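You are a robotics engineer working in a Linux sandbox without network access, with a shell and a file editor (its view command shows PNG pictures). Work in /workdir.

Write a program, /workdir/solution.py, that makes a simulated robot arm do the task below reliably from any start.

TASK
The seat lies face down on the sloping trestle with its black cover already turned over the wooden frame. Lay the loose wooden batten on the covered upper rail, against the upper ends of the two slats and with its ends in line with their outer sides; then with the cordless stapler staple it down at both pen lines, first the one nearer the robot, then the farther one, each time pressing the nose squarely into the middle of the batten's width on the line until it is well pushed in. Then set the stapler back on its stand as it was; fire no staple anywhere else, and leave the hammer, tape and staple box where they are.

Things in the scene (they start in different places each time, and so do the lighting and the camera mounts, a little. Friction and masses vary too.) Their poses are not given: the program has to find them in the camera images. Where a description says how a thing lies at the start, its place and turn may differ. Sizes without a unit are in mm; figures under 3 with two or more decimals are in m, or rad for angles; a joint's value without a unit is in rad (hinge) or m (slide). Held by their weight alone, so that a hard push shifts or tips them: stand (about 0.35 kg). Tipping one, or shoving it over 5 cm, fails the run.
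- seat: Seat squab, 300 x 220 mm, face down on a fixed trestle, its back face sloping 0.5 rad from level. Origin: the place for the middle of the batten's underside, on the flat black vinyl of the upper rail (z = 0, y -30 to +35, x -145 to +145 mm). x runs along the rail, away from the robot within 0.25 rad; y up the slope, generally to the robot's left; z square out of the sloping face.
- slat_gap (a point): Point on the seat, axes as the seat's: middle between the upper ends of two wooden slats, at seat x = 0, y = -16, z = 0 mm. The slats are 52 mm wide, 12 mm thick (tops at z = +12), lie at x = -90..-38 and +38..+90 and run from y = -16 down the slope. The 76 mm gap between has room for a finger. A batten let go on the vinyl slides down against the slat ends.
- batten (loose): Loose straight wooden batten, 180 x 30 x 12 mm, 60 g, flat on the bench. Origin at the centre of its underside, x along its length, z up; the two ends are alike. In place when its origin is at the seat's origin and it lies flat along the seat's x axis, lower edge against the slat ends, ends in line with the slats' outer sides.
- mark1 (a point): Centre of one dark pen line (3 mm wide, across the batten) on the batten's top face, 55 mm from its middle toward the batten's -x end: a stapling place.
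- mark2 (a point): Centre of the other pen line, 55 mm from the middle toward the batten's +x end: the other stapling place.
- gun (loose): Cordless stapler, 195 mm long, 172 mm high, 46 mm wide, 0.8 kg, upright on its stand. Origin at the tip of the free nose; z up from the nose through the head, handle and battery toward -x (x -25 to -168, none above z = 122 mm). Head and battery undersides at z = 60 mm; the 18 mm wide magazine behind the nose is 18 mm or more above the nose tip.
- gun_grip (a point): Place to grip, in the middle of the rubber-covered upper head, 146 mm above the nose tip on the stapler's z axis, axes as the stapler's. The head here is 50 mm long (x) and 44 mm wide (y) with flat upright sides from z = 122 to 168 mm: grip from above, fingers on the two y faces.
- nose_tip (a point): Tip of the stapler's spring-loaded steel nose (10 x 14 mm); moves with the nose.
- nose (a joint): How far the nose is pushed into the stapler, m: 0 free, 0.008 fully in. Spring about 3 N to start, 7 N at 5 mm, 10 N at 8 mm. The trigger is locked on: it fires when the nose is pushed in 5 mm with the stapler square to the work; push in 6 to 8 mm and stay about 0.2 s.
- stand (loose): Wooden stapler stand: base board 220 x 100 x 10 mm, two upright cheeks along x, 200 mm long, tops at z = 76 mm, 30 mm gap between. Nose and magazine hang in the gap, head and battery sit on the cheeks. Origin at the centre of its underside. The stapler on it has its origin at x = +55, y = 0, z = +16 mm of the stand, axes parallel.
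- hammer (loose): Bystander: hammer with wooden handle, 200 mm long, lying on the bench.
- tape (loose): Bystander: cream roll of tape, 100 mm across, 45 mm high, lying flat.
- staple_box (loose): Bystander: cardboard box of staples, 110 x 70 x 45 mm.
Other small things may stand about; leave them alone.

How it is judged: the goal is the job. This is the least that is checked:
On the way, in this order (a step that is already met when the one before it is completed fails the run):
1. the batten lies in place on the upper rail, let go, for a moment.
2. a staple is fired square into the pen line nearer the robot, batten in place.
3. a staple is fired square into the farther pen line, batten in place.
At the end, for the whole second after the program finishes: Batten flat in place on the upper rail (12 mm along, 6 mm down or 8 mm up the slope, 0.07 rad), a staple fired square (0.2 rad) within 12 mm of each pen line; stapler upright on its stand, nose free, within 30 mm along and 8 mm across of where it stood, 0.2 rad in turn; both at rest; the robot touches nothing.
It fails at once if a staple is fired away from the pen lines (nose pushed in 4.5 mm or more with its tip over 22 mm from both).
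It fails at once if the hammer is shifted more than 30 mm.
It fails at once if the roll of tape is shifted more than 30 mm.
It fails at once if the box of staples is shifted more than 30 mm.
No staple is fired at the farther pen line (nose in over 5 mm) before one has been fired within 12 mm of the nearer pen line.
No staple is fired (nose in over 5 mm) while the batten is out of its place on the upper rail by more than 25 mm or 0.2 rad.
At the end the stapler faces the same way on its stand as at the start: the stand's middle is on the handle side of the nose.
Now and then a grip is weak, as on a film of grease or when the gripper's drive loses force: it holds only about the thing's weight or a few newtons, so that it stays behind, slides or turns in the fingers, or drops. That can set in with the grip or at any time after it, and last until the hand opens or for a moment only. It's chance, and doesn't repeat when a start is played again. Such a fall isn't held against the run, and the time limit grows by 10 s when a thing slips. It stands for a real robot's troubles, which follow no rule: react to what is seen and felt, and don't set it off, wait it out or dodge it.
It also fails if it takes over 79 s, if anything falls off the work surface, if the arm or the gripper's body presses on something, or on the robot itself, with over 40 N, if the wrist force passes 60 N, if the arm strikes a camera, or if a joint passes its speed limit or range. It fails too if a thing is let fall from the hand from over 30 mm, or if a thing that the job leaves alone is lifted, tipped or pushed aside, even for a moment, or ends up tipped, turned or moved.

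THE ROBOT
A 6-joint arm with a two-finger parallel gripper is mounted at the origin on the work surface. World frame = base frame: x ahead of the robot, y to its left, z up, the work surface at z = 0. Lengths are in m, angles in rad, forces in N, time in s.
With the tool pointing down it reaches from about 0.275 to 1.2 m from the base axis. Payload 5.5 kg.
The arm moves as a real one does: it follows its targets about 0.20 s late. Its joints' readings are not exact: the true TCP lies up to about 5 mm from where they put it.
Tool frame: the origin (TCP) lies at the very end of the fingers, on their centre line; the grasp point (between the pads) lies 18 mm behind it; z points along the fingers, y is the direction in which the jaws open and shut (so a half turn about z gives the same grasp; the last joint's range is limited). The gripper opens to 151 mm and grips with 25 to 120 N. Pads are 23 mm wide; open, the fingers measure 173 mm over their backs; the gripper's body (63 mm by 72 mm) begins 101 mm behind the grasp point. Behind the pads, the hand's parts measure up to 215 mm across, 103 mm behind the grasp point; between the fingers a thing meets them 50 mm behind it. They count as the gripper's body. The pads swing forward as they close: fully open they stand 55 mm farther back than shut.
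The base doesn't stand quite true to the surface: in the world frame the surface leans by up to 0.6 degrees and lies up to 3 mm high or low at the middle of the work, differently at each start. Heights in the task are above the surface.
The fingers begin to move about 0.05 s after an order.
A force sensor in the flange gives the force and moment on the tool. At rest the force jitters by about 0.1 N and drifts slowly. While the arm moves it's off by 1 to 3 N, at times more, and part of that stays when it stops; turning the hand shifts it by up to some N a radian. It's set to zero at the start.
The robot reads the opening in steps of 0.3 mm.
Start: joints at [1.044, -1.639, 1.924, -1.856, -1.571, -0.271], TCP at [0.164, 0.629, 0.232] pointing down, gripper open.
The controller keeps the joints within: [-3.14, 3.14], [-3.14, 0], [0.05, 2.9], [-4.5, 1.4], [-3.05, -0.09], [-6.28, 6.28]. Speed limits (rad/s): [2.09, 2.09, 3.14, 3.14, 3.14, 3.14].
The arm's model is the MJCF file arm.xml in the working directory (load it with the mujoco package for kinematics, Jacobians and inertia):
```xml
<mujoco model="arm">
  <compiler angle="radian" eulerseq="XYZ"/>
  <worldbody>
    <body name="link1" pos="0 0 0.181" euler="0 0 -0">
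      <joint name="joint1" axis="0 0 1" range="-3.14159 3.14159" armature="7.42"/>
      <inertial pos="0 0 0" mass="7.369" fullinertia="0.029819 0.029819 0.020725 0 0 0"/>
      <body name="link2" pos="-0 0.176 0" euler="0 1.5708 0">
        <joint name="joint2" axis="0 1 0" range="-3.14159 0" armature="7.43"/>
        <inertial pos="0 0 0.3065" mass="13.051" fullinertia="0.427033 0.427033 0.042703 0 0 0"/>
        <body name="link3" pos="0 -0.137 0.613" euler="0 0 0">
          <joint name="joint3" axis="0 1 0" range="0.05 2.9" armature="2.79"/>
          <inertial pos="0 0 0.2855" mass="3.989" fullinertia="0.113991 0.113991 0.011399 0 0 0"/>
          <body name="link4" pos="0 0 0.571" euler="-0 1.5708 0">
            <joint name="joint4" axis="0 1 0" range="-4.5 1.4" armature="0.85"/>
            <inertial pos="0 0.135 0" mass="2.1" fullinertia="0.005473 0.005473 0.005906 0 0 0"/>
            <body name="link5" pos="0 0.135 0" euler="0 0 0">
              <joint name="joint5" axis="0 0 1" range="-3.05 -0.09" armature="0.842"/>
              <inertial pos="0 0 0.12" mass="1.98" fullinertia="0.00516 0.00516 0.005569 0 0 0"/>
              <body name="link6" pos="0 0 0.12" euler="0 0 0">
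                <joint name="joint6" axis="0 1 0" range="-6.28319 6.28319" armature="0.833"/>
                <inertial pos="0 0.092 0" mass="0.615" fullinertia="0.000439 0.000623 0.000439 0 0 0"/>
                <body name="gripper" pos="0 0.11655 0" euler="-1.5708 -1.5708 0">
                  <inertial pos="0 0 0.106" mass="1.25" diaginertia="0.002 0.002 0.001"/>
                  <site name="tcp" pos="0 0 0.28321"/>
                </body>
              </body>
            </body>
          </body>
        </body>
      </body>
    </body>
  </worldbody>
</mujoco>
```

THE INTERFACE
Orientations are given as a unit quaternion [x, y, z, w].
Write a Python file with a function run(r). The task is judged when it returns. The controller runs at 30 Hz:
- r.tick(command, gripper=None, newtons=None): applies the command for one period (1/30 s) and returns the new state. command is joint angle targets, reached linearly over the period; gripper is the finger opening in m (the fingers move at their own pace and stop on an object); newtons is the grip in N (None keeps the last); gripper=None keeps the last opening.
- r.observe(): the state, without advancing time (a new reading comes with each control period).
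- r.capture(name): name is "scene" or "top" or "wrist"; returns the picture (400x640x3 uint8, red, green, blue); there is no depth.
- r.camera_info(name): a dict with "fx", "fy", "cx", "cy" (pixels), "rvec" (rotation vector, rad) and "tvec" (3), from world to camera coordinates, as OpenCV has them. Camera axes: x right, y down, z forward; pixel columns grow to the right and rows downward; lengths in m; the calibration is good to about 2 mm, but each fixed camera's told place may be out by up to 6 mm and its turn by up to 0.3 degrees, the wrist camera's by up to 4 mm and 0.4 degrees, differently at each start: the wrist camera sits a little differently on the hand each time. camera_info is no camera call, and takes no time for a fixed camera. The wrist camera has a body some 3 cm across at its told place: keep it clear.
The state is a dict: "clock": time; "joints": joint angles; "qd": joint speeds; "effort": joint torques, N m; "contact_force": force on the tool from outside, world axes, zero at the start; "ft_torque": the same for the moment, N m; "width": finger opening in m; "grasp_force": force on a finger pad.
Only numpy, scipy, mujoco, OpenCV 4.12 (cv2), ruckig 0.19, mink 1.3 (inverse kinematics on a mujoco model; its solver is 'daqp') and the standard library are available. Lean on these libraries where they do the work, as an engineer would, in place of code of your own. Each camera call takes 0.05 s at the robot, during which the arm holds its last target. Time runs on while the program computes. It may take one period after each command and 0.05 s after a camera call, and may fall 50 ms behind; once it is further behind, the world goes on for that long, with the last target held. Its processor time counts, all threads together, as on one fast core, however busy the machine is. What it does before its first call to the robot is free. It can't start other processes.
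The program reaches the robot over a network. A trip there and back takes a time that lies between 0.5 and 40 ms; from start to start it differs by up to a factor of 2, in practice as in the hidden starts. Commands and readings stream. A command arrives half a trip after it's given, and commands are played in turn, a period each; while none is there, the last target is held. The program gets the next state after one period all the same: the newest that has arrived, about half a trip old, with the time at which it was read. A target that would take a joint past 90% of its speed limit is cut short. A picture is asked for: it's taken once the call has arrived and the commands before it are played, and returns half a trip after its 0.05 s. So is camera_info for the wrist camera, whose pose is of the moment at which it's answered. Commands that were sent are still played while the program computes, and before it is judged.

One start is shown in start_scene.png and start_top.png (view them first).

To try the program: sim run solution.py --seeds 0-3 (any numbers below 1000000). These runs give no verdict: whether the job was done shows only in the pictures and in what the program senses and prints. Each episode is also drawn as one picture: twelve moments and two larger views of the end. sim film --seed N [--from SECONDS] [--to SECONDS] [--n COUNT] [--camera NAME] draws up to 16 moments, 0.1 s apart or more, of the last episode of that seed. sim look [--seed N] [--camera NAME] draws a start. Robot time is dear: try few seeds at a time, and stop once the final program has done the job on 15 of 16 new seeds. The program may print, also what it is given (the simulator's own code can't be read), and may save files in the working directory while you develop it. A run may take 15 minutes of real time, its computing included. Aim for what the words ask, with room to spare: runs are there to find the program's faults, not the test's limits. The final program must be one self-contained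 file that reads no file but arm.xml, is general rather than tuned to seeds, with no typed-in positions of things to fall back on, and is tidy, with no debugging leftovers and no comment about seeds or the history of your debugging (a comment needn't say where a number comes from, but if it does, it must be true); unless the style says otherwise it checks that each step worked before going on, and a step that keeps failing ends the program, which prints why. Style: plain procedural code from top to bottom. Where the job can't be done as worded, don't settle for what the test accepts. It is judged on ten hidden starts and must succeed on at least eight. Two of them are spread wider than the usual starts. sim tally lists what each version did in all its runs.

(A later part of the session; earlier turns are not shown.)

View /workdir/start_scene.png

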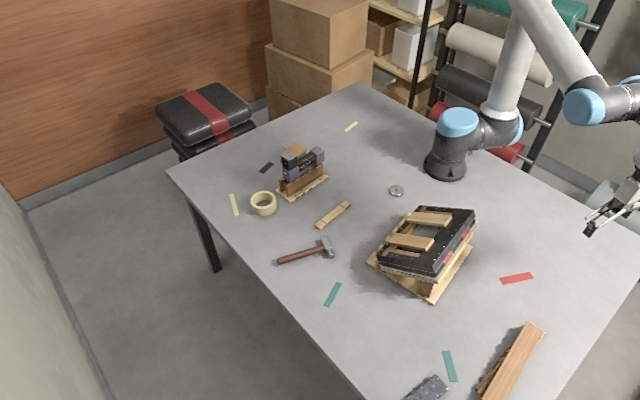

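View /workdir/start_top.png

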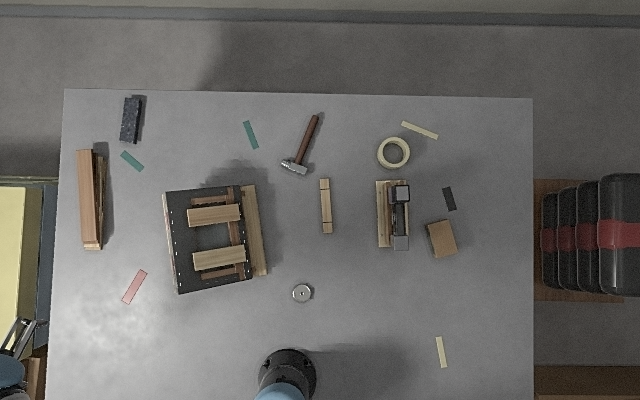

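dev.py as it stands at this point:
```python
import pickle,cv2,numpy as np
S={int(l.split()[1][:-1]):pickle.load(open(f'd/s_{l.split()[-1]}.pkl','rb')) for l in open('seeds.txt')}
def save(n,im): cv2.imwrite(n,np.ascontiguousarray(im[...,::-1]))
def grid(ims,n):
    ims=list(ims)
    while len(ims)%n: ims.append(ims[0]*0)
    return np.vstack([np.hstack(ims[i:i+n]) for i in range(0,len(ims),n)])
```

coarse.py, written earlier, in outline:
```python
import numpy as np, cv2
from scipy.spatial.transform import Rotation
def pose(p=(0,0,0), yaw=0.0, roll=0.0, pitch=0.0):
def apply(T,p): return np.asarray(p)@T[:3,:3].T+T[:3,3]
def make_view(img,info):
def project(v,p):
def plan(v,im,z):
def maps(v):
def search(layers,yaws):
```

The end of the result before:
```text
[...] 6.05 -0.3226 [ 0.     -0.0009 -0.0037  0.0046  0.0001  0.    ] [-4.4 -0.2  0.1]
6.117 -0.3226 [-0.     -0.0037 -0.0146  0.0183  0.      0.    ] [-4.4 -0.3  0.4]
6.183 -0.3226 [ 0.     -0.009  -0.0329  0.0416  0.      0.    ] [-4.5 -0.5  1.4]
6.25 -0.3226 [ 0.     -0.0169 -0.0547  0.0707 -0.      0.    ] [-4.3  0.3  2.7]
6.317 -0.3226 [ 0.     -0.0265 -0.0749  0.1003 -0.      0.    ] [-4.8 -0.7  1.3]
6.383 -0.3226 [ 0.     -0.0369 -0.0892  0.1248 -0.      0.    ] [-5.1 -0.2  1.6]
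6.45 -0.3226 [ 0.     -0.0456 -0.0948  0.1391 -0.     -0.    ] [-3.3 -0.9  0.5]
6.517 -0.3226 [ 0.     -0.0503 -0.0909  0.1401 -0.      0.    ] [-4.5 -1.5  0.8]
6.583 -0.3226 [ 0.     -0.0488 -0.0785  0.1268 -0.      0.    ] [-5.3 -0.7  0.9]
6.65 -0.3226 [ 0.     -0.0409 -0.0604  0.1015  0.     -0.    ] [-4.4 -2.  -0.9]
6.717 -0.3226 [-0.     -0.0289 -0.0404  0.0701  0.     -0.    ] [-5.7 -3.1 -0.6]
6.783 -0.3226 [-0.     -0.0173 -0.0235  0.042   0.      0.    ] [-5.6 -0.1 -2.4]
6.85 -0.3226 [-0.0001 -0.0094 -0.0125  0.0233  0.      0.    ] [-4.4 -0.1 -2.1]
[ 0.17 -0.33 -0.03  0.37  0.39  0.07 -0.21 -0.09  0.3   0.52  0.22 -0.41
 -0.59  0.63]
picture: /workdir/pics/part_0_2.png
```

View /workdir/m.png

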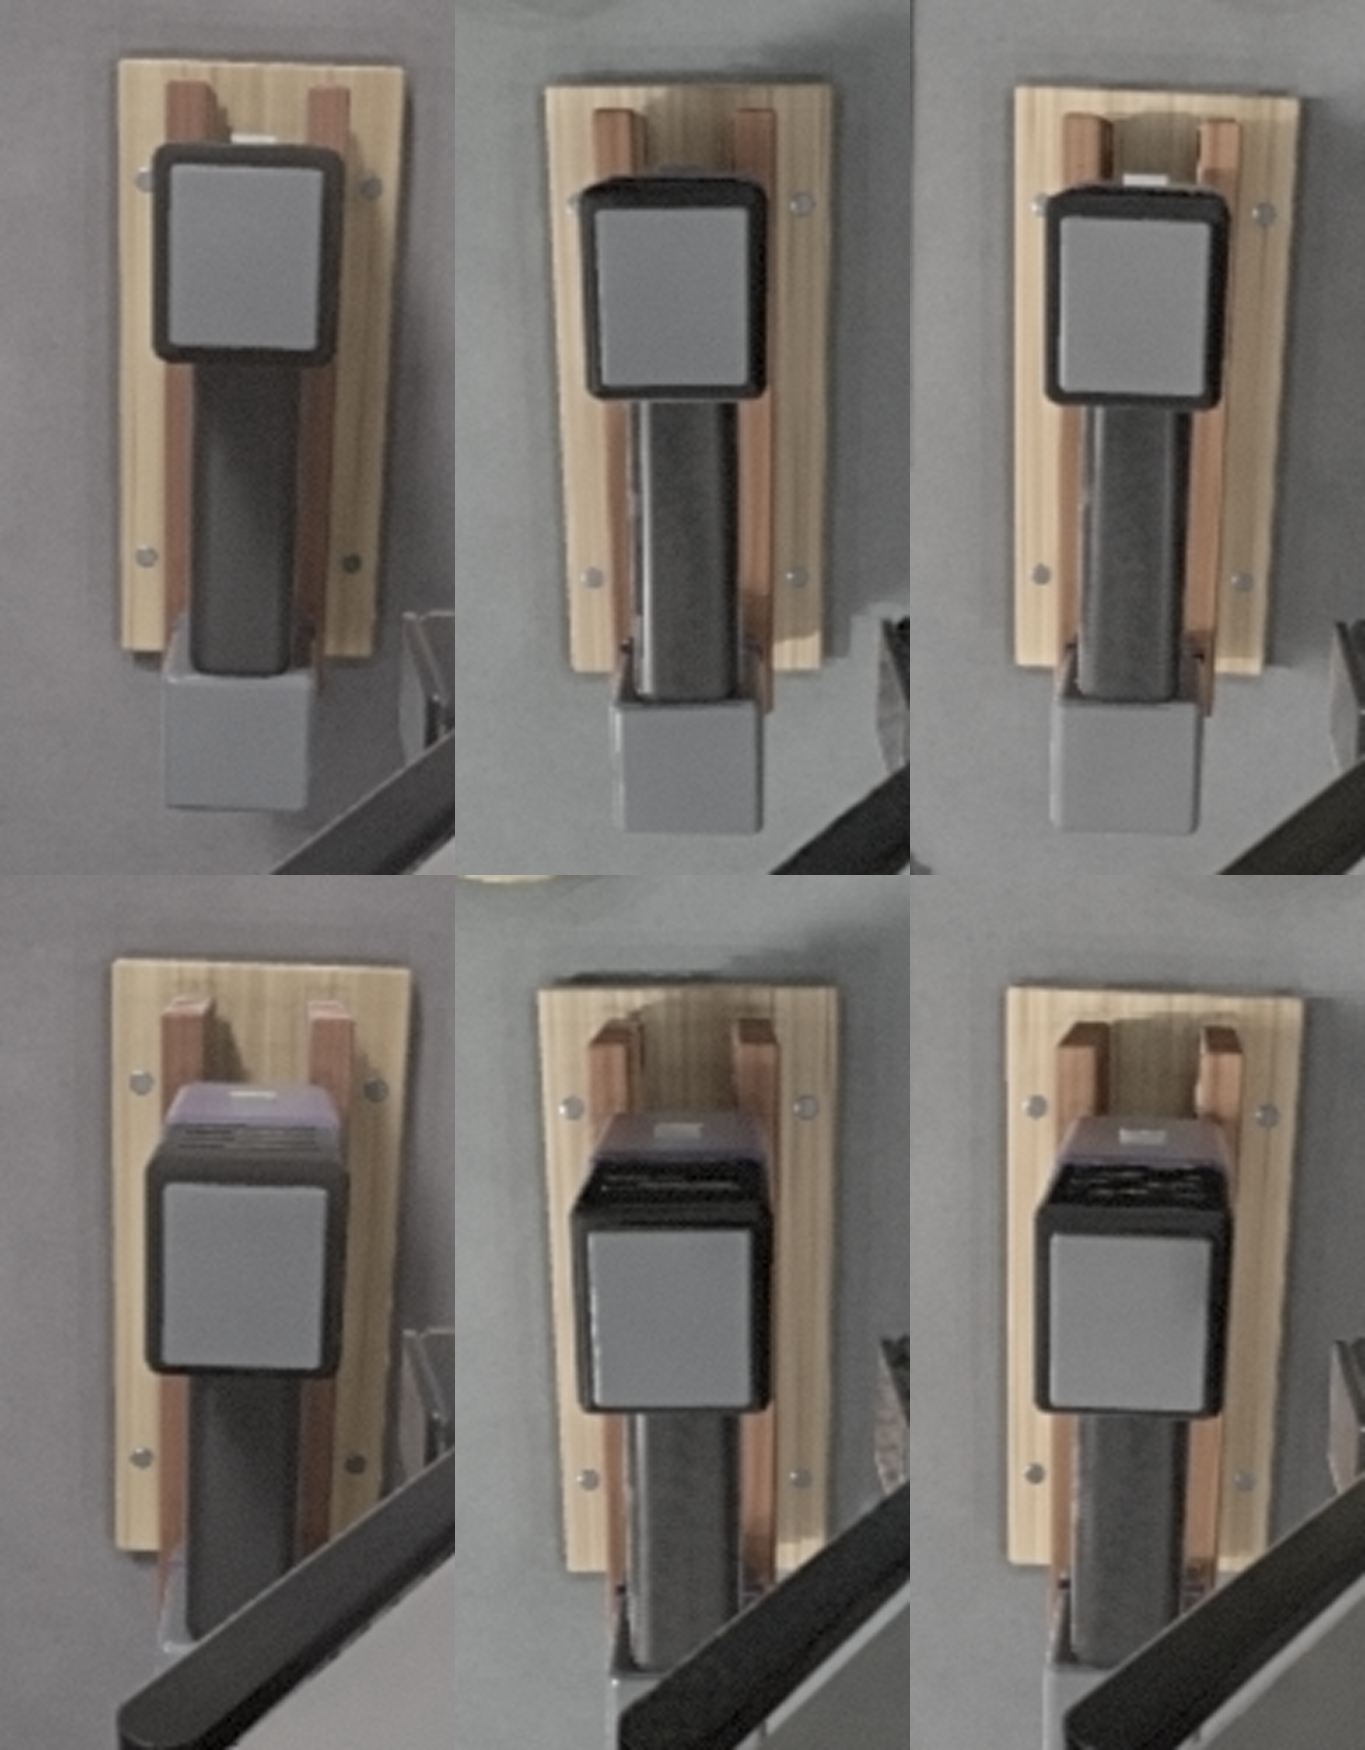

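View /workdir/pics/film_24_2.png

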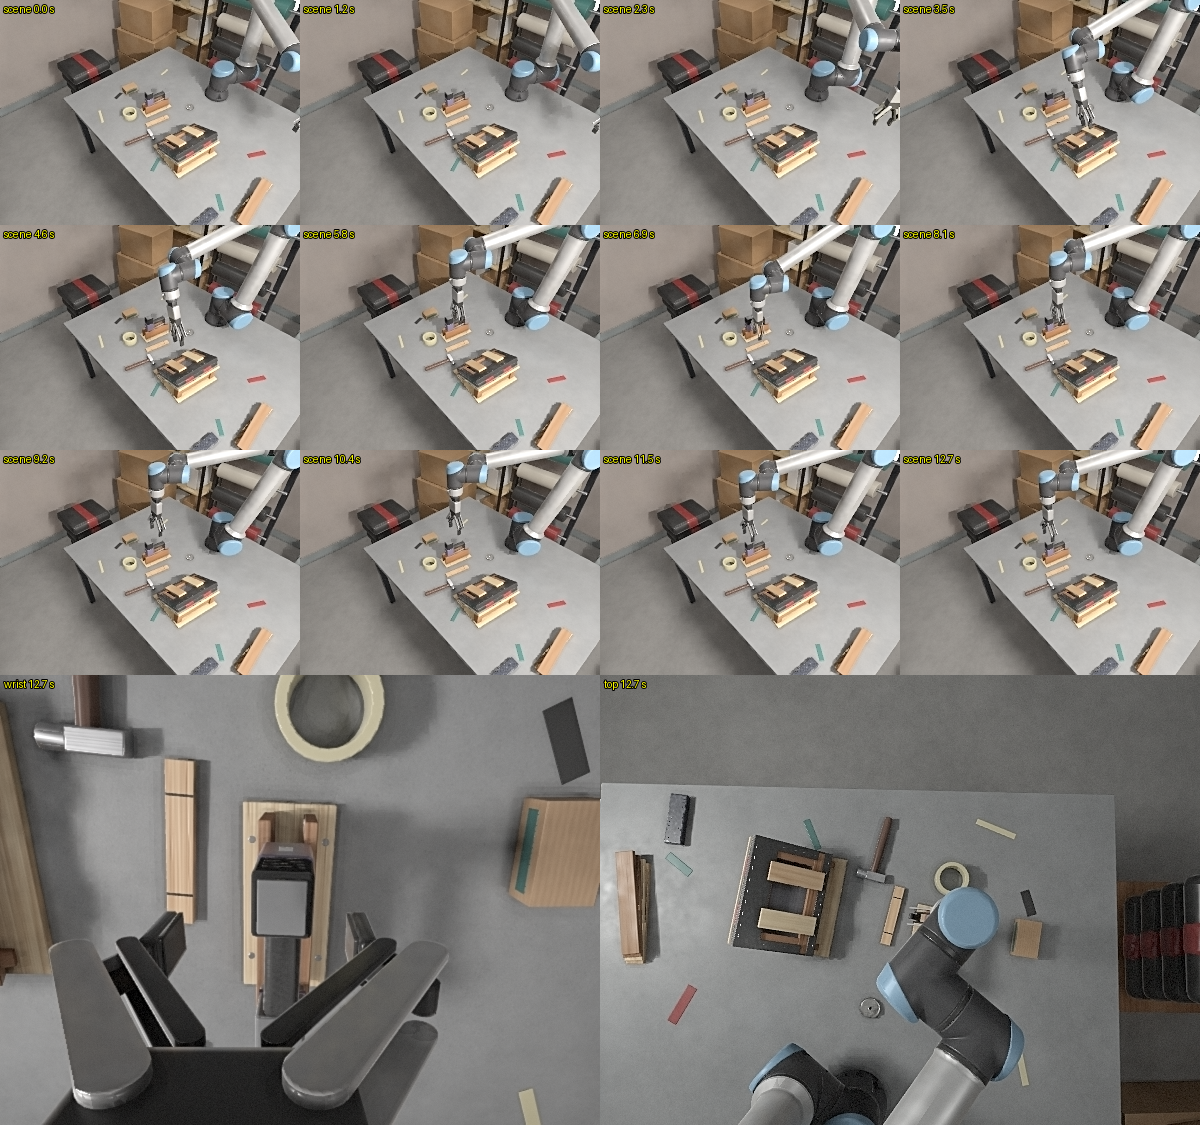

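```bash
cd /workdir; cat > meas.py <<'E'
from dev import *; from coarse import *; import glob
W=[pickle.load(open(f,'rb')) for f in sorted(glob.glob('d/w_*'))]
def rect(v,T,x0,x1,y0,y1,c=0.0004):
    G=T@np.array([[0,-c,x1],[-c,0,y1],[0,0,0],[0,0,1]])
    return cv2.warpPerspective(v['img'],v['K']@v['T'][:3]@G,(int((y1-y0)/c),int((x1-x0)/c)),flags=cv2.INTER_CUBIC|cv2.WARP_INVERSE_MAP).clip(0,255).astype(np.uint8)
if __name__=='__main__':
  for w in W:
    g=w['c'][2]
    for k in ('gun_a','gun_b'):
        v=make_view(*w[k][:2]); im=rect(v,pose((g[1],g[2],.188),g[3])@pose((.055,0,0)),-.04,.04,-.04,.04,.0002).mean(2)
        n,l=cv2.connectedComponents((im>0.72*im[200,200]).astype(np.uint8)); r=cv2.minAreaRect(np.argwhere(l==l[200,200]).astype(np.float32)); print(np.round(np.array(r[:2])*.2,1),r[2])
    s=w['c'][0]; vt=make_view(*w['top']); vs=make_view(*w['scene']); m=maps(vs); C=np.linalg.inv(vt['T'])[:3,3]
    P=np.array([[x,y,.012] for x in (-.085,-.065,-.043,.043,.065,.085) for y in np.arange(-.15,-.018,.01)])
    sc=[]
    zs=np.arange(.05,.25,.004)
    for z in zs:
        p=C+(np.array([s[1],s[2],.13])-C)*(z-C[2])/(.13-C[2]); u=project(vs,apply(pose(p,s[3],.5),P)).round().astype(int); sc.append(m['wood'][u[:,1],u[:,0]].mean())
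    print('z',zs[np.argmax(sc)],max(sc))
    v=make_view(*w['seat'][:2]); 
    for z in (zs[np.argmax(sc)],):
        p=C+(np.array([s[1],s[2],.13])-C)*(z-C[2])/(.13-C[2])
        w['o']=rect(v,pose(p,s[3],.5)@pose((0,0,.012)),-.16,.16,-.22,.06,.0005)
  save('m.png',grid([w['o'] for w in W],3))
E
python meas.py
```

View /workdir/m.png

```text
[[36.4 53.8]
 [34.6 40.6]] 88.09085083007812
[[36.7 54.1]
 [34.6 41.1]] 88.22395324707031
z 0.15400000000000008 0.8965707
[[45.6 47.5]
 [34.6 40.4]] 90.0
[[46.6 47.9]
 [40.4 35. ]] 0.0
z 0.1860000000000001 0.93597865
[[47.7 48.7]
 [34.4 40.1]] 87.94235229492188
[[47.5 48.6]
 [34.3 39.8]] 87.66268920898438
z 0.1700000000000001 0.94052196
```

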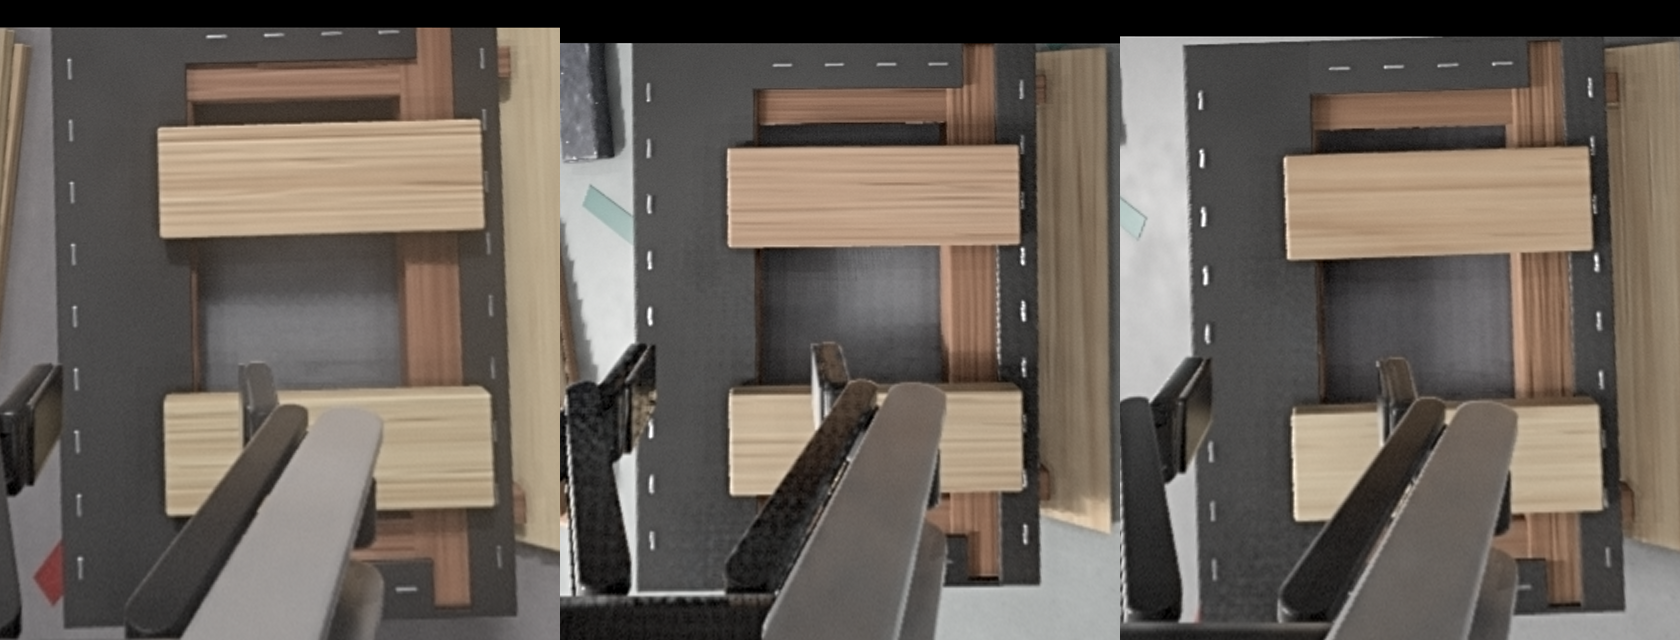

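```bash
cd /workdir; cat > vis.py <<'E'
SLOPE = 0.5
SLATS = [((-0.090, -0.168, 0), (-0.038, -0.016, 0.012)), ((0.038, -0.168, 0), (0.090, -0.016, 0.012))]
BATTEN = ((-0.090, -0.015, 0), (0.090, 0.015, 0.012))
BOARD = ((-0.110, -0.050, 0), (0.110, 0.050, 0.010))
CAP = ((-0.020, -0.017, 0.1715), (0.020, 0.017, 0.172))
MARK_X = 0.055

def pose(p=(0, 0, 0), yaw=0.0, roll=0.0, pitch=0.0):
    T = np.eye(4)
    T[:3, :3] = Rotation.from_euler("ZYX", [yaw, pitch, roll]).as_matrix()
    T[:3, 3] = p
    return T

def apply(T, points):
    return np.asarray(points) @ T[:3, :3].T + T[:3, 3]

def make_view(image, info):
    T = np.eye(4)
    T[:3, :3] = Rotation.from_rotvec(info["rvec"]).as_matrix()
    T[:3, 3] = info["tvec"]
    K = np.array([[info["fx"], 0, info["cx"]], [0, info["fy"], info["cy"]], [0, 0, 1]])
    rgb = image.astype(np.float32)
    return {"rgb": rgb, "K": K, "T": T,
            "wood": rgb[..., 0] - 0.7 * rgb[..., 2], "grey": 0.5 * rgb[..., 1]}

def project(view, points):
    h = apply(view["T"], points) @ view["K"].T
    return h[..., :2] / h[..., 2:]

def sample(image, pixels):
    return cv2.remap(image, pixels.astype(np.float32), None, cv2.INTER_LINEAR, borderMode=cv2.BORDER_REPLICATE)

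def outline(box, eye):
    """The edges of a box that make its silhouette seen from eye."""
    box = np.array(box, float)
    facing = np.array([eye < box[0], eye > box[1]])
    edges = []
    for k in range(3):
        i, j = (k + 1) % 3, (k + 2) % 3
        for si, sj in ((0, 0), (0, 1), (1, 0), (1, 1)):
            if facing[si, i] != facing[sj, j]:
                ends = box.copy()
                ends[:, i], ends[:, j] = box[si, i], box[sj, j]
                edges.append(ends)
    return edges

def match_edges(view, T, model, reach):
    """Model edge points, their picture normals, the matching pixels and which were found."""
    eye = inv(view["T"] @ T)[:3, 3]
    steps = np.arange(-reach - 1.5, reach + 1.6, 0.5)
    out = []
    for kind, shape in model:
        centre = project(view, apply(T, np.mean(shape, axis=0)))
        for ends in [np.array(shape)] if kind == "pen" else outline(shape, eye):
            a, b = project(view, apply(T, ends))
            length = norm(b - a)
            if length < 6:
                continue
            points = ends[0] + np.linspace(0.1, 0.9, int(np.clip(length / 3, 4, 16)))[:, None] * (ends[1] - ends[0])
            along = (b - a) / length
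            normal = np.array([along[1], -along[0]])
            if normal @ (a - centre) < 0:
                normal = -normal
            pixels = project(view, apply(T, points))
            grid = pixels[:, None] + steps[:, None] * normal
            profile = sum(sample(view["grey" if kind == "pen" else kind], grid + k * along) for k in (-1, 0, 1)) / 3
            if kind == "pen":
                score = np.minimum(profile[:, :-6], profile[:, 6:]) - profile[:, 3:-3]
                score = (profile[:, :-6] + profile[:, 6:]) / 2 - profile[:, 3:-3]
            else:
                score = profile[:, 1:-5] - profile[:, 5:-1]
            best = np.argmax(score[:, 1:-1] * (1 - 0.3 * (steps[4:-4] / reach) ** 2), axis=1) + 1
            left, peak, right = (score[np.arange(len(best)), best + k] for k in (-1, 0, 1))
            shift = np.clip(0.5 * (left - right) / np.minimum(left - 2 * peak + right, -1e-3), -1, 1)
            offset = steps[3 + best] + 0.5 * shift
            inside = np.all((pixels > 3) & (pixels < np.array(view["rgb"].shape[1::-1]) - 4), axis=1)
            out.append((points, np.tile(normal, (len(points), 1)), pixels + offset[:, None] * normal, inside & (peak > 7)))
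    return [np.concatenate(x) for x in zip(*out)]

def nudge(T, d, axes):
    """T shifted by d[:3] and turned about its origin by d[3:], both in the given axes."""
    out = T.copy()
    out[:3, 3] += axes @ d[:3]
    out[:3, :3] = cv2.Rodrigues(axes @ d[3:])[0] @ T[:3, :3]
    return out

def fit(views, model, guess, sigma, reaches=(10, 5, 2.5), axes=np.eye(3)):
    sigma = np.array(sigma, float)
    x = np.zeros(6)
    for reach in reaches:
        matches = [match_edges(v, nudge(guess, x * sigma, axes), model, reach) for v in views]

        def misses(x):
            T = nudge(guess, x * sigma, axes)
            return np.concatenate([np.sum((project(v, apply(T, p[ok])) - u[ok]) * n[ok], axis=1)
                                   for v, (p, n, u, ok) in zip(views, matches)])

        x = least_squares(lambda x: np.r_[misses(x), 0.5 * x], x, loss="cauchy", f_scale=reach / 5, max_nfev=8).x
    share = np.sum(np.abs(misses(x)) < 1.0) / sum(len(m[0]) for m in matches)
    return nudge(guess, x * sigma, axes), share

SEAT_MODEL = [("wood", s) for s in SLATS]
BATTEN_MODEL = [("wood", BATTEN)] + [("pen", ((x, -0.013, 0.012), (x, 0.013, 0.012))) for x in (-MARK_X, MARK_X)]
E
cat > t1.py <<'E'
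from dev import *; import coarse as C, glob, time
from numpy.linalg import inv,norm
from scipy.optimize import least_squares
from scipy.spatial.transform import Rotation
exec(open('vis.py').read())
np.set_printoptions(precision=1,suppress=True,linewidth=170)
def sh(T): return np.r_[T[:3,3]*1000,np.degrees(Rotation.from_matrix(T[:3,:3]).as_euler('ZYX'))]
for i in range(20):
    s,b,g=C.coarse(C.make_view(*S[i]['top']))
    vt,vs=make_view(*S[i]['top']),make_view(*S[i]['scene']); e=inv(vt['T'])[:3,3]
    o=[]
    for z in (.13,.17,.2):
        p=e+(np.array([s[1],s[2],.13])-e)*(z-e[2])/(.13-e[2])
        T,q=fit([vt],SEAT_MODEL,pose(p,s[3],.5),[.02,.02,.03,.003,.003,.1],(5,3,2))
        T,q2=fit([vt,vs],SEAT_MODEL,T,[.02,.02,.03,.003,.003,.1],(6,4,2))
        o+=[sh(T)[:4],round(q,2),round(q2,2)]
    print(i,*o)
W=[pickle.load(open(f,'rb')) for f in sorted(glob.glob('d/w_*'))]
GM=[("wood",((-.165,-.05,-.016),(.055,.05,-.006))),("grey",CAP)]
for w in W:
    s,b,g=w['c'];vt,vs=make_view(*w['top']),make_view(*w['scene']); e=inv(vt['T'])[:3,3]
    p=e+(np.array([s[1],s[2],.13])-e)*(.17-e[2])/(.13-e[2])
    T,q=fit([vt,vs],SEAT_MODEL,pose(p,s[3],.5),[.02,.02,.03,.003,.003,.1],(6,4,2)); print(sh(T),q)
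    t=time.process_time()
    T,q=fit([make_view(*w['seat'][:2])],SEAT_MODEL,T,[.02,.02,.03,.01,.01,.1],(14,7,3,2)); print(' seat',sh(T),q,time.process_time()-t)
    for k in ('bat_hi','bat'):
        T,q=fit([make_view(*w[k][:2])],BATTEN_MODEL,pose((b[1],b[2],0),b[3]),[.02,.02,.01,.005,.005,.1],(14,7,3,2)); print(' bat',sh(T),q)
    for k in ('gun_a','gun_b'):
        T,q=fit([make_view(*w[k][:2])],GM[:1],pose((g[1],g[2],0),g[3])@pose((.055,0,.016)),[.02,.02,.005,.005,.005,.1],(14,7,3)); print(' board',sh(T),q)
        T,q=fit([make_view(*w[k][:2])],GM,T,[.02,.02,.01,.01,.01,.1],(7,3,2)); print(' gun',sh(T),q)
E
python t1.py
```

```text
0 [639.  326.8 188.3 -11.4] 1.0 0.72 [639.  326.8 188.3 -11.4] 1.0 0.72 [639.  326.8 188.3 -11.4] 1.0 0.72
1 [562.8 389.7 161.8  10.4] 1.0 0.9 [562.8 389.7 161.8  10.4] 1.0 0.9 [562.8 389.7 161.8  10.4] 1.0 0.9
2 [611.2 257.8 171.3  -9.3] 1.0 0.72 [611.2 257.8 171.3  -9.3] 1.0 0.72 [611.2 257.8 171.3  -9.3] 1.0 0.72
3 [534.2 265.7 161.6   2.1] 1.0 0.9 [534.2 265.7 161.6   2.1] 1.0 0.9 [534.2 265.6 161.6   2.1] 1.0 0.9
4 [573.4 327.4 172.2  -9.8] 1.0 0.86 [573.4 327.4 172.2  -9.8] 1.0 0.86 [573.4 327.3 172.2  -9.8] 1.0 0.86
5 [544.1 350.  173.3  -5.2] 1.0 1.0 [544.1 350.  173.3  -5.2] 1.0 1.0 [544.1 350.  173.3  -5.2] 1.0 1.0
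6 [630.3 338.2 169.1  -0.4] 1.0 0.83 [630.3 338.2 169.1  -0.4] 1.0 0.83 [630.3 338.2 169.1  -0.4] 1.0 0.83
7 [558.  311.6 172.   -5.9] 1.0 0.76 [557.9 311.6 172.   -5.9] 1.0 0.77 [557.9 311.6 172.1  -5.9] 1.0 0.77
8 [577.9 325.6 168.2  -8.3] 1.0 0.8 [577.9 325.6 168.2  -8.3] 1.0 0.8 [577.9 325.6 168.2  -8.3] 1.0 0.8
9 [602.2 336.1 170.9   6.2] 1.0 0.92 [602.2 336.1 170.9   6.2] 1.0 0.92 [602.2 336.1 170.9   6.2] 1.0 0.91
10 [663.8 156.6 163.1  -8.4] 1.0 0.87 [663.8 156.6 163.1  -8.4] 1.0 0.87 [663.8 156.7 163.1  -8.4] 1.0 0.87
11 [448.8 191.1 164.9 -10.6] 1.0 0.92 [448.8 191.1 165.  -10.6] 1.0 0.92 [448.8 191.1 165.  -10.6] 1.0 0.92
12 [424.  323.9 161.4  -7.4] 1.0 0.97 [424.  323.9 161.4  -7.4] 1.0 0.96 [424.  323.9 161.4  -7.4] 1.0 0.96
13 [602.8 276.5 174.7  -5.6] 1.0 0.93 [602.8 276.5 174.7  -5.6] 1.0 0.93 [602.8 276.5 174.7  -5.6] 1.0 0.93
14 [593.5 316.7 161.7   8.2] 1.0 0.99 [593.5 316.7 161.7   8.2] 1.0 0.99 [593.5 316.7 161.7   8.2] 1.0 0.99
15 [466.7 391.8 166.7 -10.5] 1.0 0.92 [466.7 391.8 166.7 -10.5] 1.0 0.92 [466.7 391.7 166.7 -10.5] 1.0 0.92
16 [652.6 299.7 156.1  -3.9] 1.0 0.87 [652.6 299.7 156.1  -3.9] 1.0 0.87 [652.6 299.7 156.1  -3.9] 1.0 0.87
17 [563.4 272.5 169.8  -2.1] 1.0 0.84 [563.4 272.5 169.8  -2.1] 1.0 0.83 [563.4 272.5 169.8  -2.1] 1.0 0.83
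18 [424.4 294.9 160.9  -9.3] 1.0 0.94 [424.4 294.9 160.9  -9.3] 1.0 0.94 [424.4 294.9 160.9  -9.3] 1.0 0.94
19 [608.1 379.1 176.3  -9.6] 1.0 0.85 [608.1 379.1 176.3  -9.6] 1.0 0.85 [608.1 379.1 176.3  -9.6] 1.0 0.85
[562.8 389.7 161.7  10.4   0.6  28.7] 0.8974358974358975
 seat [568.2 377.6 170.9  10.6   0.8  29.4] 0.9015151515151515 0.020824651999998167
 bat [518.3  -2.2   6.4  22.3   0.   -0. ] 1.0
 bat [519.2  -2.4   6.9  22.2  -1.7  -0.7] 0.9178082191780822
 board [ 534.1 -351.2   19.5   -1.7    0.2   -0. ] 0.8125
 gun [ 534.2 -351.1   19.1   -1.8    0.5   -0.1] 0.9024390243902439
 board [ 534.4 -351.4   19.9   -1.6    0.1    0. ] 0.796875
 gun [ 534.5 -351.4   19.3   -1.7    0.5   -0.1] 0.896
[639.  326.7 188.5 -11.4  -0.   28.7] 0.7272727272727273
 seat [635.1 326.2 173.8 -10.8   0.1  28.9] 0.8560606060606061 0.02024052199999815
 bat [ 546.5 -115.8    6.7   -0.3    0.    -0.1] 1.0
 bat [ 547.1 -116.6    6.7   -0.4   -0.2    0. ] 0.948051948051948
 board [ 541.5 -334.2   20.   -14.2   -0.     0. ] 0.8125
 gun [ 541.5 -334.3   19.6  -14.2    0.1    0.5] 0.9024390243902439
 board [ 541.2 -334.5   20.1  -14.1   -0.     0. ] 0.796875
 gun [ 541.1 -334.5   19.3  -14.1    0.1    0.6] 0.896
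[610.8 255.5 180.   -9.4  -0.   28.7] 0.762589928057554
 seat [604.8 251.9 168.9  -9.4   0.2  28.6] 0.8636363636363636 0.019705182999999238
 bat [ 553.1 -107.2    1.8  -13.7   -0.1    0. ] 1.0
 bat [ 553.6 -106.8    1.7  -13.7   -0.     0. ] 1.0
 board [ 525.7 -223.3   16.4  -11.1   -0.2    0. ] 0.8125
 gun [ 525.8 -223.4   16.   -11.    -0.1    0.1] 0.9024390243902439
 board [ 525.1 -223.1   16.2  -11.1   -0.9    0.2] 0.84375
 gun [ 525.3 -223.1   14.9  -11.1    0.     0.2] 0.904
```

```bash
cd /workdir; cat > head.py <<'E'
import cv2
import mink
import mujoco
import numpy as np
import ruckig
from numpy.linalg import inv, norm
from scipy.optimize import least_squares
from scipy.spatial.transform import Rotation
cv2.setNumThreads(1)
E
cat > v1.py <<'E'
GUN_MODEL=[("wood",((-.165,-.05,-.016),(.055,.05,-.006))),("grey",CAP)]
DT=1/30; LEAD=0.07
DOWN=np.diag([1.,-1,-1,1])
MODEL=mujoco.MjModel.from_xml_path('arm.xml'); DATA=mujoco.MjData(MODEL)
CONFIG=mink.Configuration(MODEL); TASK=mink.FrameTask('tcp','site',1.0,1.0)
arm={}
def fk(q):
    DATA.qpos[:]=q; mujoco.mj_kinematics(MODEL,DATA); T=np.eye(4); T[:3,:3]=DATA.site_xmat[0].reshape(3,3); T[:3,3]=DATA.site_xpos[0]; return T
def ik(T,q):
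    CONFIG.update(q); TASK.set_target(mink.SE3.from_matrix(T))
    for _ in range(2): CONFIG.integrate_inplace(mink.solve_ik(CONFIG,[TASK],1.0,'daqp',1e-9,limits=[]),1.0)
    return CONFIG.q
def tick(q=None):
    q=arm['q'] if q is None else q
    arm['state']=arm['r'].tick(q+LEAD/DT*(q-arm['q']),arm['opening'],arm['grip']); arm['q']=q
    return arm['state']
def tcp(): return fk(arm['state']['joints'])
def settle():
    for _ in range(15):
        s=tick()
        if np.abs(s['joints']-arm['q']).max()<6e-4: break
def profile(dist,ang,pace):
    inp=ruckig.InputParameter(1); inp.target_position=[1.0]
    lim=np.minimum(np.array([.55,1.6,8])/max(dist,1e-4),np.array([1.3,3.5,18])/max(ang,1e-4))*pace**np.arange(1,4)
    inp.max_velocity,inp.max_acceleration,inp.max_jerk=[lim[0]],[lim[1]],[lim[2]]
    tr=ruckig.Trajectory(1); ruckig.Ruckig(1).calculate(inp,tr); return tr
def move(*goals,pace=1.0):
    start=A=fk(arm['q']); legs=[]; t0=0; end=0
    for B in goals:
        d=np.r_[B[:3,3]-A[:3,3],Rotation.from_matrix(B[:3,:3]@A[:3,:3].T).as_rotvec()]
        tr=profile(norm(d[:3]),norm(d[3:]),pace)
        t0=max(0,end-0.4*min(tr.duration,legs[-1][1].duration)) if legs else 0
        end=t0+tr.duration; legs.append((t0,tr,d)); A=B
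    for t in np.arange(DT,end+DT,DT):
        T=start
        for t0,tr,d in legs: T=nudge(T,d*tr.at_time(float(np.clip(t-t0,0,tr.duration)))[0][0],np.eye(3))
        tick(ik(T,arm['q']))
def force(n=4): return np.mean([tick()['contact_force'] for _ in range(n)],axis=0)
def touch(dist,speed,thr):
    settle(); f0=force(); A=fk(arm['q'])
    for d in np.arange(0,dist,speed*DT):
        s=tick(ik(A@pose((0,0,d)),arm['q']))
        if (f0-s['contact_force'])@A[:3,2]>thr:
            return A@pose((0,0,(inv(A)@tcp())[2,3])),f0
    return None,f0
def jump(T): 
    arm['q']=ik(T,arm['q']); tick()
def fingers(w,n=None):
    arm['opening']=w; arm['grip']=n or arm['grip']; ws=[]
    for k in range(45):
        ws.append(tick()['width'])
        if k>5 and abs(ws[-1]-ws[-4])<4e-4: break
def look():
    settle(); v=make_view(arm['r'].capture('wrist'),arm['lens']); v['T']=inv(tcp()@arm['mount']); return v
def sh(T): return np.round(np.r_[T[:3,3]*1000,np.degrees(Rotation.from_matrix(T[:3,:3]).as_euler('ZYX'))],1)
def log(*a): print(round(arm['state']['clock'],2),*a)
def up(T,h): return pose((0,0,h))@T
def at(T,z): return up(T,z-T[2,3])
def run(r):
    s=r.observe(); arm.update(r=r,q=np.array(s['joints']),state=s,opening=.05,grip=40)
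    arm['lens']=r.camera_info('wrist'); vt,vs=[make_view(r.capture(c),r.camera_info(c)) for c in ('top','scene')]
    arm['mount']=inv(make_view(np.zeros((2,2,3)),arm['lens'])['T']@tcp())
    tick()
    vt['img']=vt['rgb']; s,b,g=coarse(vt); e=inv(vt['T'])[:3,3]
    p=e+(np.array([s[1],s[2],.13])-e)*(.17-e[2])/(.13-e[2])
    seat,q=fit([vt,vs],SEAT_MODEL,pose(p,s[3],.5),[.02,.02,.03,.003,.003,.1],(6,4,2))
    move(at(tcp(),.30),seat@pose((-.03,-.01,.11))@DOWN)
    seat,q=fit([look()],SEAT_MODEL,seat,[.02,.02,.03,.003,.003,.1],(14,7,3,2)); log('seat',sh(seat),q)
    bat=pose((b[1],b[2],0),b[3])
    move(at(bat@DOWN,.26),at(bat@pose((-.01,0,0))@DOWN,.08))
    bat,q=fit([look()],BATTEN_MODEL,bat,[.02,.02,.01,.002,.002,.1],(14,7,3,2)); log('bat',sh(bat),q)
    G=pose(bat[:3,3],np.arctan2(bat[1,0],bat[0,0]))@DOWN
    move(up(G,.03),up(G,.006))
    T,f0=touch(.025,.012,3); log('touch',sh(inv(G)@T))
    jump(up(T,.0035)); fingers(0,40); log(arm['state']['width'],arm['state']['grasp_force'])
    G=fk(arm['q']); move(up(G,.03))
    v=look(); B,q=fit([v],BATTEN_MODEL,up(bat,.03),[.005,.005,.005,.01,.02,.03],(10,5,2.5)); held=inv(tcp())@B; log('held',sh(held),q)
    H=seat@pose((0,.012,.05))@DOWN
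    move(at(G,.2),up(H,.02),H)
    v=look(); B,q=fit([v],BATTEN_MODEL,tcp()@held,[.005,.005,.005,.01,.02,.03],(10,5,2.5)); held=inv(tcp())@B; log('held',sh(held),q)
    seat2,q=fit([v],SEAT_MODEL,seat,[.005,.005,.005,.003,.003,.03],(5,3,2)); log('seat',sh(seat2),q)
    P=seat@pose((held[0,3]*-1,.002+held[1,3],.008+held[2,3]))@DOWN
    move(P@pose((0,0,-.015)),P); T,f0=touch(.025,.012,3); log('touch',sh(inv(P)@T))
    jump(T@pose((0,0,-.0005))); fingers(.05)
    move(T@pose((0,0,-.03)),seat@pose((-.03,0,.09))@DOWN)
    v=look(); B,q=fit([v],BATTEN_MODEL,seat@pose((0,-.001,0)),[.01,.003,.003,.003,.003,.02],(6,3,2)); log('placed',sh(inv(seat)@B),q)
    seat2,q=fit([v],SEAT_MODEL,seat,[.005,.005,.005,.003,.003,.03],(5,3,2)); log('seat',sh(seat2),q)
    arm['mount']=pose((0,-held[1,3],0))@arm['mount']; B=B@pose((0,held[1,3],0))
    gun=pose((g[1],g[2],0),g[3])@pose((.055,0,.016)); arm['opening']=.075
    move(at(tcp(),.28),gun@pose((-.03,0,.23))@DOWN)
    v=look(); gun,q=fit([v],GUN_MODEL[:1],gun,[.02,.02,.005,.003,.003,.1],(14,7,3)); gun,q=fit([v],GUN_MODEL,gun,[.02,.02,.01,.003,.003,.1],(7,3,2)); log('gun',sh(gun),q)
    G=pose(gun[:3,3],np.arctan2(gun[1,0],gun[0,0]))@pose((0,0,.146-.018-.003))@DOWN
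    move(up(G,.06),G); look(); f0=force(); fingers(0,100); v=look(); log(arm['state']['width'],arm['state']['grasp_force'],force()-f0)
    C,q=fit([v],GUN_MODEL[1:],gun,[.005,.005,.005,.003,.003,.03],(8,4,2)); held=inv(tcp())@C; log('held',sh(held),q)
    move(up(G,.015)); v=look(); log(force()-f0)
    N=DOWN@pose((0,0,0)); N=pose((held[0,3],0,held[2,3]))@DOWN
    for i,x in enumerate((-.055,.055)):
        P=B@pose((x,0,.012))@inv(N)
        if i==0: move(up(G,.10),P@pose((0,0,-.07)),P@pose((0,0,-.008)),pace=.8)
        else: move(fk(arm['q'])@pose((0,0,-.02)),P@pose((0,0,-.018)),P@pose((0,0,-.008)))
        look()
        T,f0=touch(.02,.015,2); log('touch',sh(inv(P)@T))
        move(T@pose((0,0,.0065))); settle(); log('press',(f0-force(6))@P[:3,2],sh(inv(P)@tcp()))
    move(P@pose((0,0,-.07)),up(G,.11),up(G,.075),pace=.8); look()
    move(up(G,.005)); T,f0=touch(.012,.012,5); log('touch',sh(inv(G)@T))
    jump(T); fingers(.075); move(up(G,.06),gun@pose((-.03,0,.23))@DOWN)
    v=look(); g2,q=fit([v],GUN_MODEL,gun,[.02,.02,.01,.003,.003,.1],(7,3,2)); log('gun',sh(inv(gun)@g2),q)
E
cat > harness.py <<'E'

_run = run
def run(r):
    import pickle, types, traceback
    rec = dict(t=[], im=[], info={})
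    def _tick(q, g=None, n=None):
        s = r.tick(q, g, n); rec['t'].append((np.array(q), g, s)); return s
    def _cap(c):
        im = r.capture(c); rec['im'].append((c, im, r.observe(), arm.get('mount'))); return im
    def _info(c):
        rec['info'][c] = r.camera_info(c); return rec['info'][c]
    try: _run(types.SimpleNamespace(tick=_tick, capture=_cap, camera_info=_info, observe=r.observe))
    except Exception: print(traceback.format_exc())
    k = '%08d' % int(abs(rec['info']['top']['tvec'][0]) * 1e8) + '_%d' % len(rec['t'])
    pickle.dump(rec, open(f'd/r_{k}.pkl', 'wb')); print('rec', k)
E
(cat head.py; sed -n '/^CELL/,/^if __name__/p' coarse.py | sed '$d'; cat vis.py v1.py harness.py) > try.py; sim run try.py --seeds 0-1
```

```text
seed 0: stopped at 8.20 s: the force at the wrist passed 60 N (8.2 s, 0.83 s of it while the program computed)
  peaks (forces smoothed over 0.04 s; joint_speed as a share of its limit): {'wrist_N': 61.71, 'joint_speed': 0.54}
  printed:
    3.44 seat [ 6.350e+02  3.269e+02  1.736e+02 -1.080e+01  1.000e-01  2.860e+01] 0.90625
    5.58 bat [ 5.471e+02 -1.167e+02  6.300e+00 -3.000e-01 -0.000e+00  0.000e+00] 0.8395061728395061
    8.07 touch [-0.  -0.   5.8  0.  -0.   0. ]
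seed 1: stopped at 7.87 s: the force at the wrist passed 60 N (7.87 s, 0.82 s of it while the program computed)
  peaks (forces smoothed over 0.04 s; joint_speed as a share of its limit): {'wrist_N': 61.09, 'joint_speed': 0.62}
  printed:
    3.16 seat [567.9 378.4 170.1  10.6   0.8  28.9] 0.9166666666666666
    5.17 bat [519.2  -2.3   5.6  22.3   0.   -0. ] 0.8181818181818182
    7.78 touch [-0.  -0.   7.3 -0.  -0.   0. ]
seed 0 drawn, picture: /workdir/pics/film_26_0.png
seed 1 drawn, picture: /workdir/pics/film_26_1.png
2 run
```

```bash
cd /workdir; python - <<'E'
s=open('harness.py').read()
s=s.replace("""    k = '%08d'""","""    finally: _save(rec)
def _save(rec):
    import pickle
    k = '%08d'""")
open('harness.py','w').write(s)
s=open('v1.py').read()
s=s.replace("move(up(G,.03),up(G,.006))","move(up(G,.03),up(G,-.002))").replace("touch(.025,.012,3)","touch(.02,.003,2.5)").replace(".008+held[2,3]",".004+held[2,3]").replace("touch(.012,.012,5)","touch(.012,.004,4)").replace("up(G,.005)","up(G,.003)")
s=s.replace("def run(r):","np.set_printoptions(suppress=True,precision=2)\ndef run(r):")
open('v1.py','w').write(s)
E
(cat head.py; sed -n '/^CELL/,/^if __name__/p' coarse.py | sed '$d'; cat vis.py v1.py harness.py) > try.py; sim run try.py --seeds 0
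```

```text
seed 0: ran (41.07 s, 0.97 s of it while the program computed)
  peaks (forces smoothed over 0.04 s; joint_speed as a share of its limit): {'wrist_N': 30.84, 'joint_speed': 0.54}
  printed:
    3.52 seat [635.  326.9 173.6 -10.8   0.2  28.6] 0.9140625
    5.67 bat [ 547.  -116.6    6.3   -0.3   -0.     0. ] 0.8641975308641975
    8.42 touch [-0.  -0.   5.6  0.  -0.   0. ]
    8.78 0.027573000000000004 40.290430784225464
    9.55 held [ -0.9   0.8   5.3   0.1  -0.3 179.3] 0.7032967032967034
    12.0 held [  -0.6    1.1   -0.3    0.5    3.3 -179.1] 0.7282608695652174
    12.0 seat [635.4 326.7 172.8 -10.8   0.1  28.6] 0.7794117647058824
    15.18 touch [ 0.  -0.   5.4  0.  -0.   0. ]
    16.81 placed [ 0.1 -1.1  0.7  0.1  0.1 -0. ] 0.7866666666666666
    16.81 seat [635.1 325.8 174.1 -10.8   0.3  29.5] 0.8787878787878788
    19.06 gun [ 541.9 -333.3   20.   -14.1    0.1    0.6] 0.9032258064516129
    21.73 0.041496000000000005 100.81934585872659 [-2.31  0.59  8.43]
    21.73 held [   0.3   -0.7  125.4   -0.3   -0.2 -179.4] 0.9375
    22.85 [ 0.03  0.63 -8.97]
    27.73 touch [-0.  -0.  -0.5 -0.  -0.   0. ]
    28.73 press 8.106633819413215 [-0.1  0.5  6.1  0.  -0.  -0.1]
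    31.74 touch [-0.  -0.  -1.5 -0.  -0.   0. ]
    32.74 press 8.548216238542928 [-0.1  0.6  5.2  0.  -0.  -0.1]
    37.92 touch [-0. -0. -3.  0. -0.  0.]
    39.62 gun [ 0.1  0.3 -0.1  0.1  0.1 -0.3] 0.8790322580645161
    rec 11698027_1127
seed 0 drawn, picture: /workdir/pics/film_27_0.png
1 run
```

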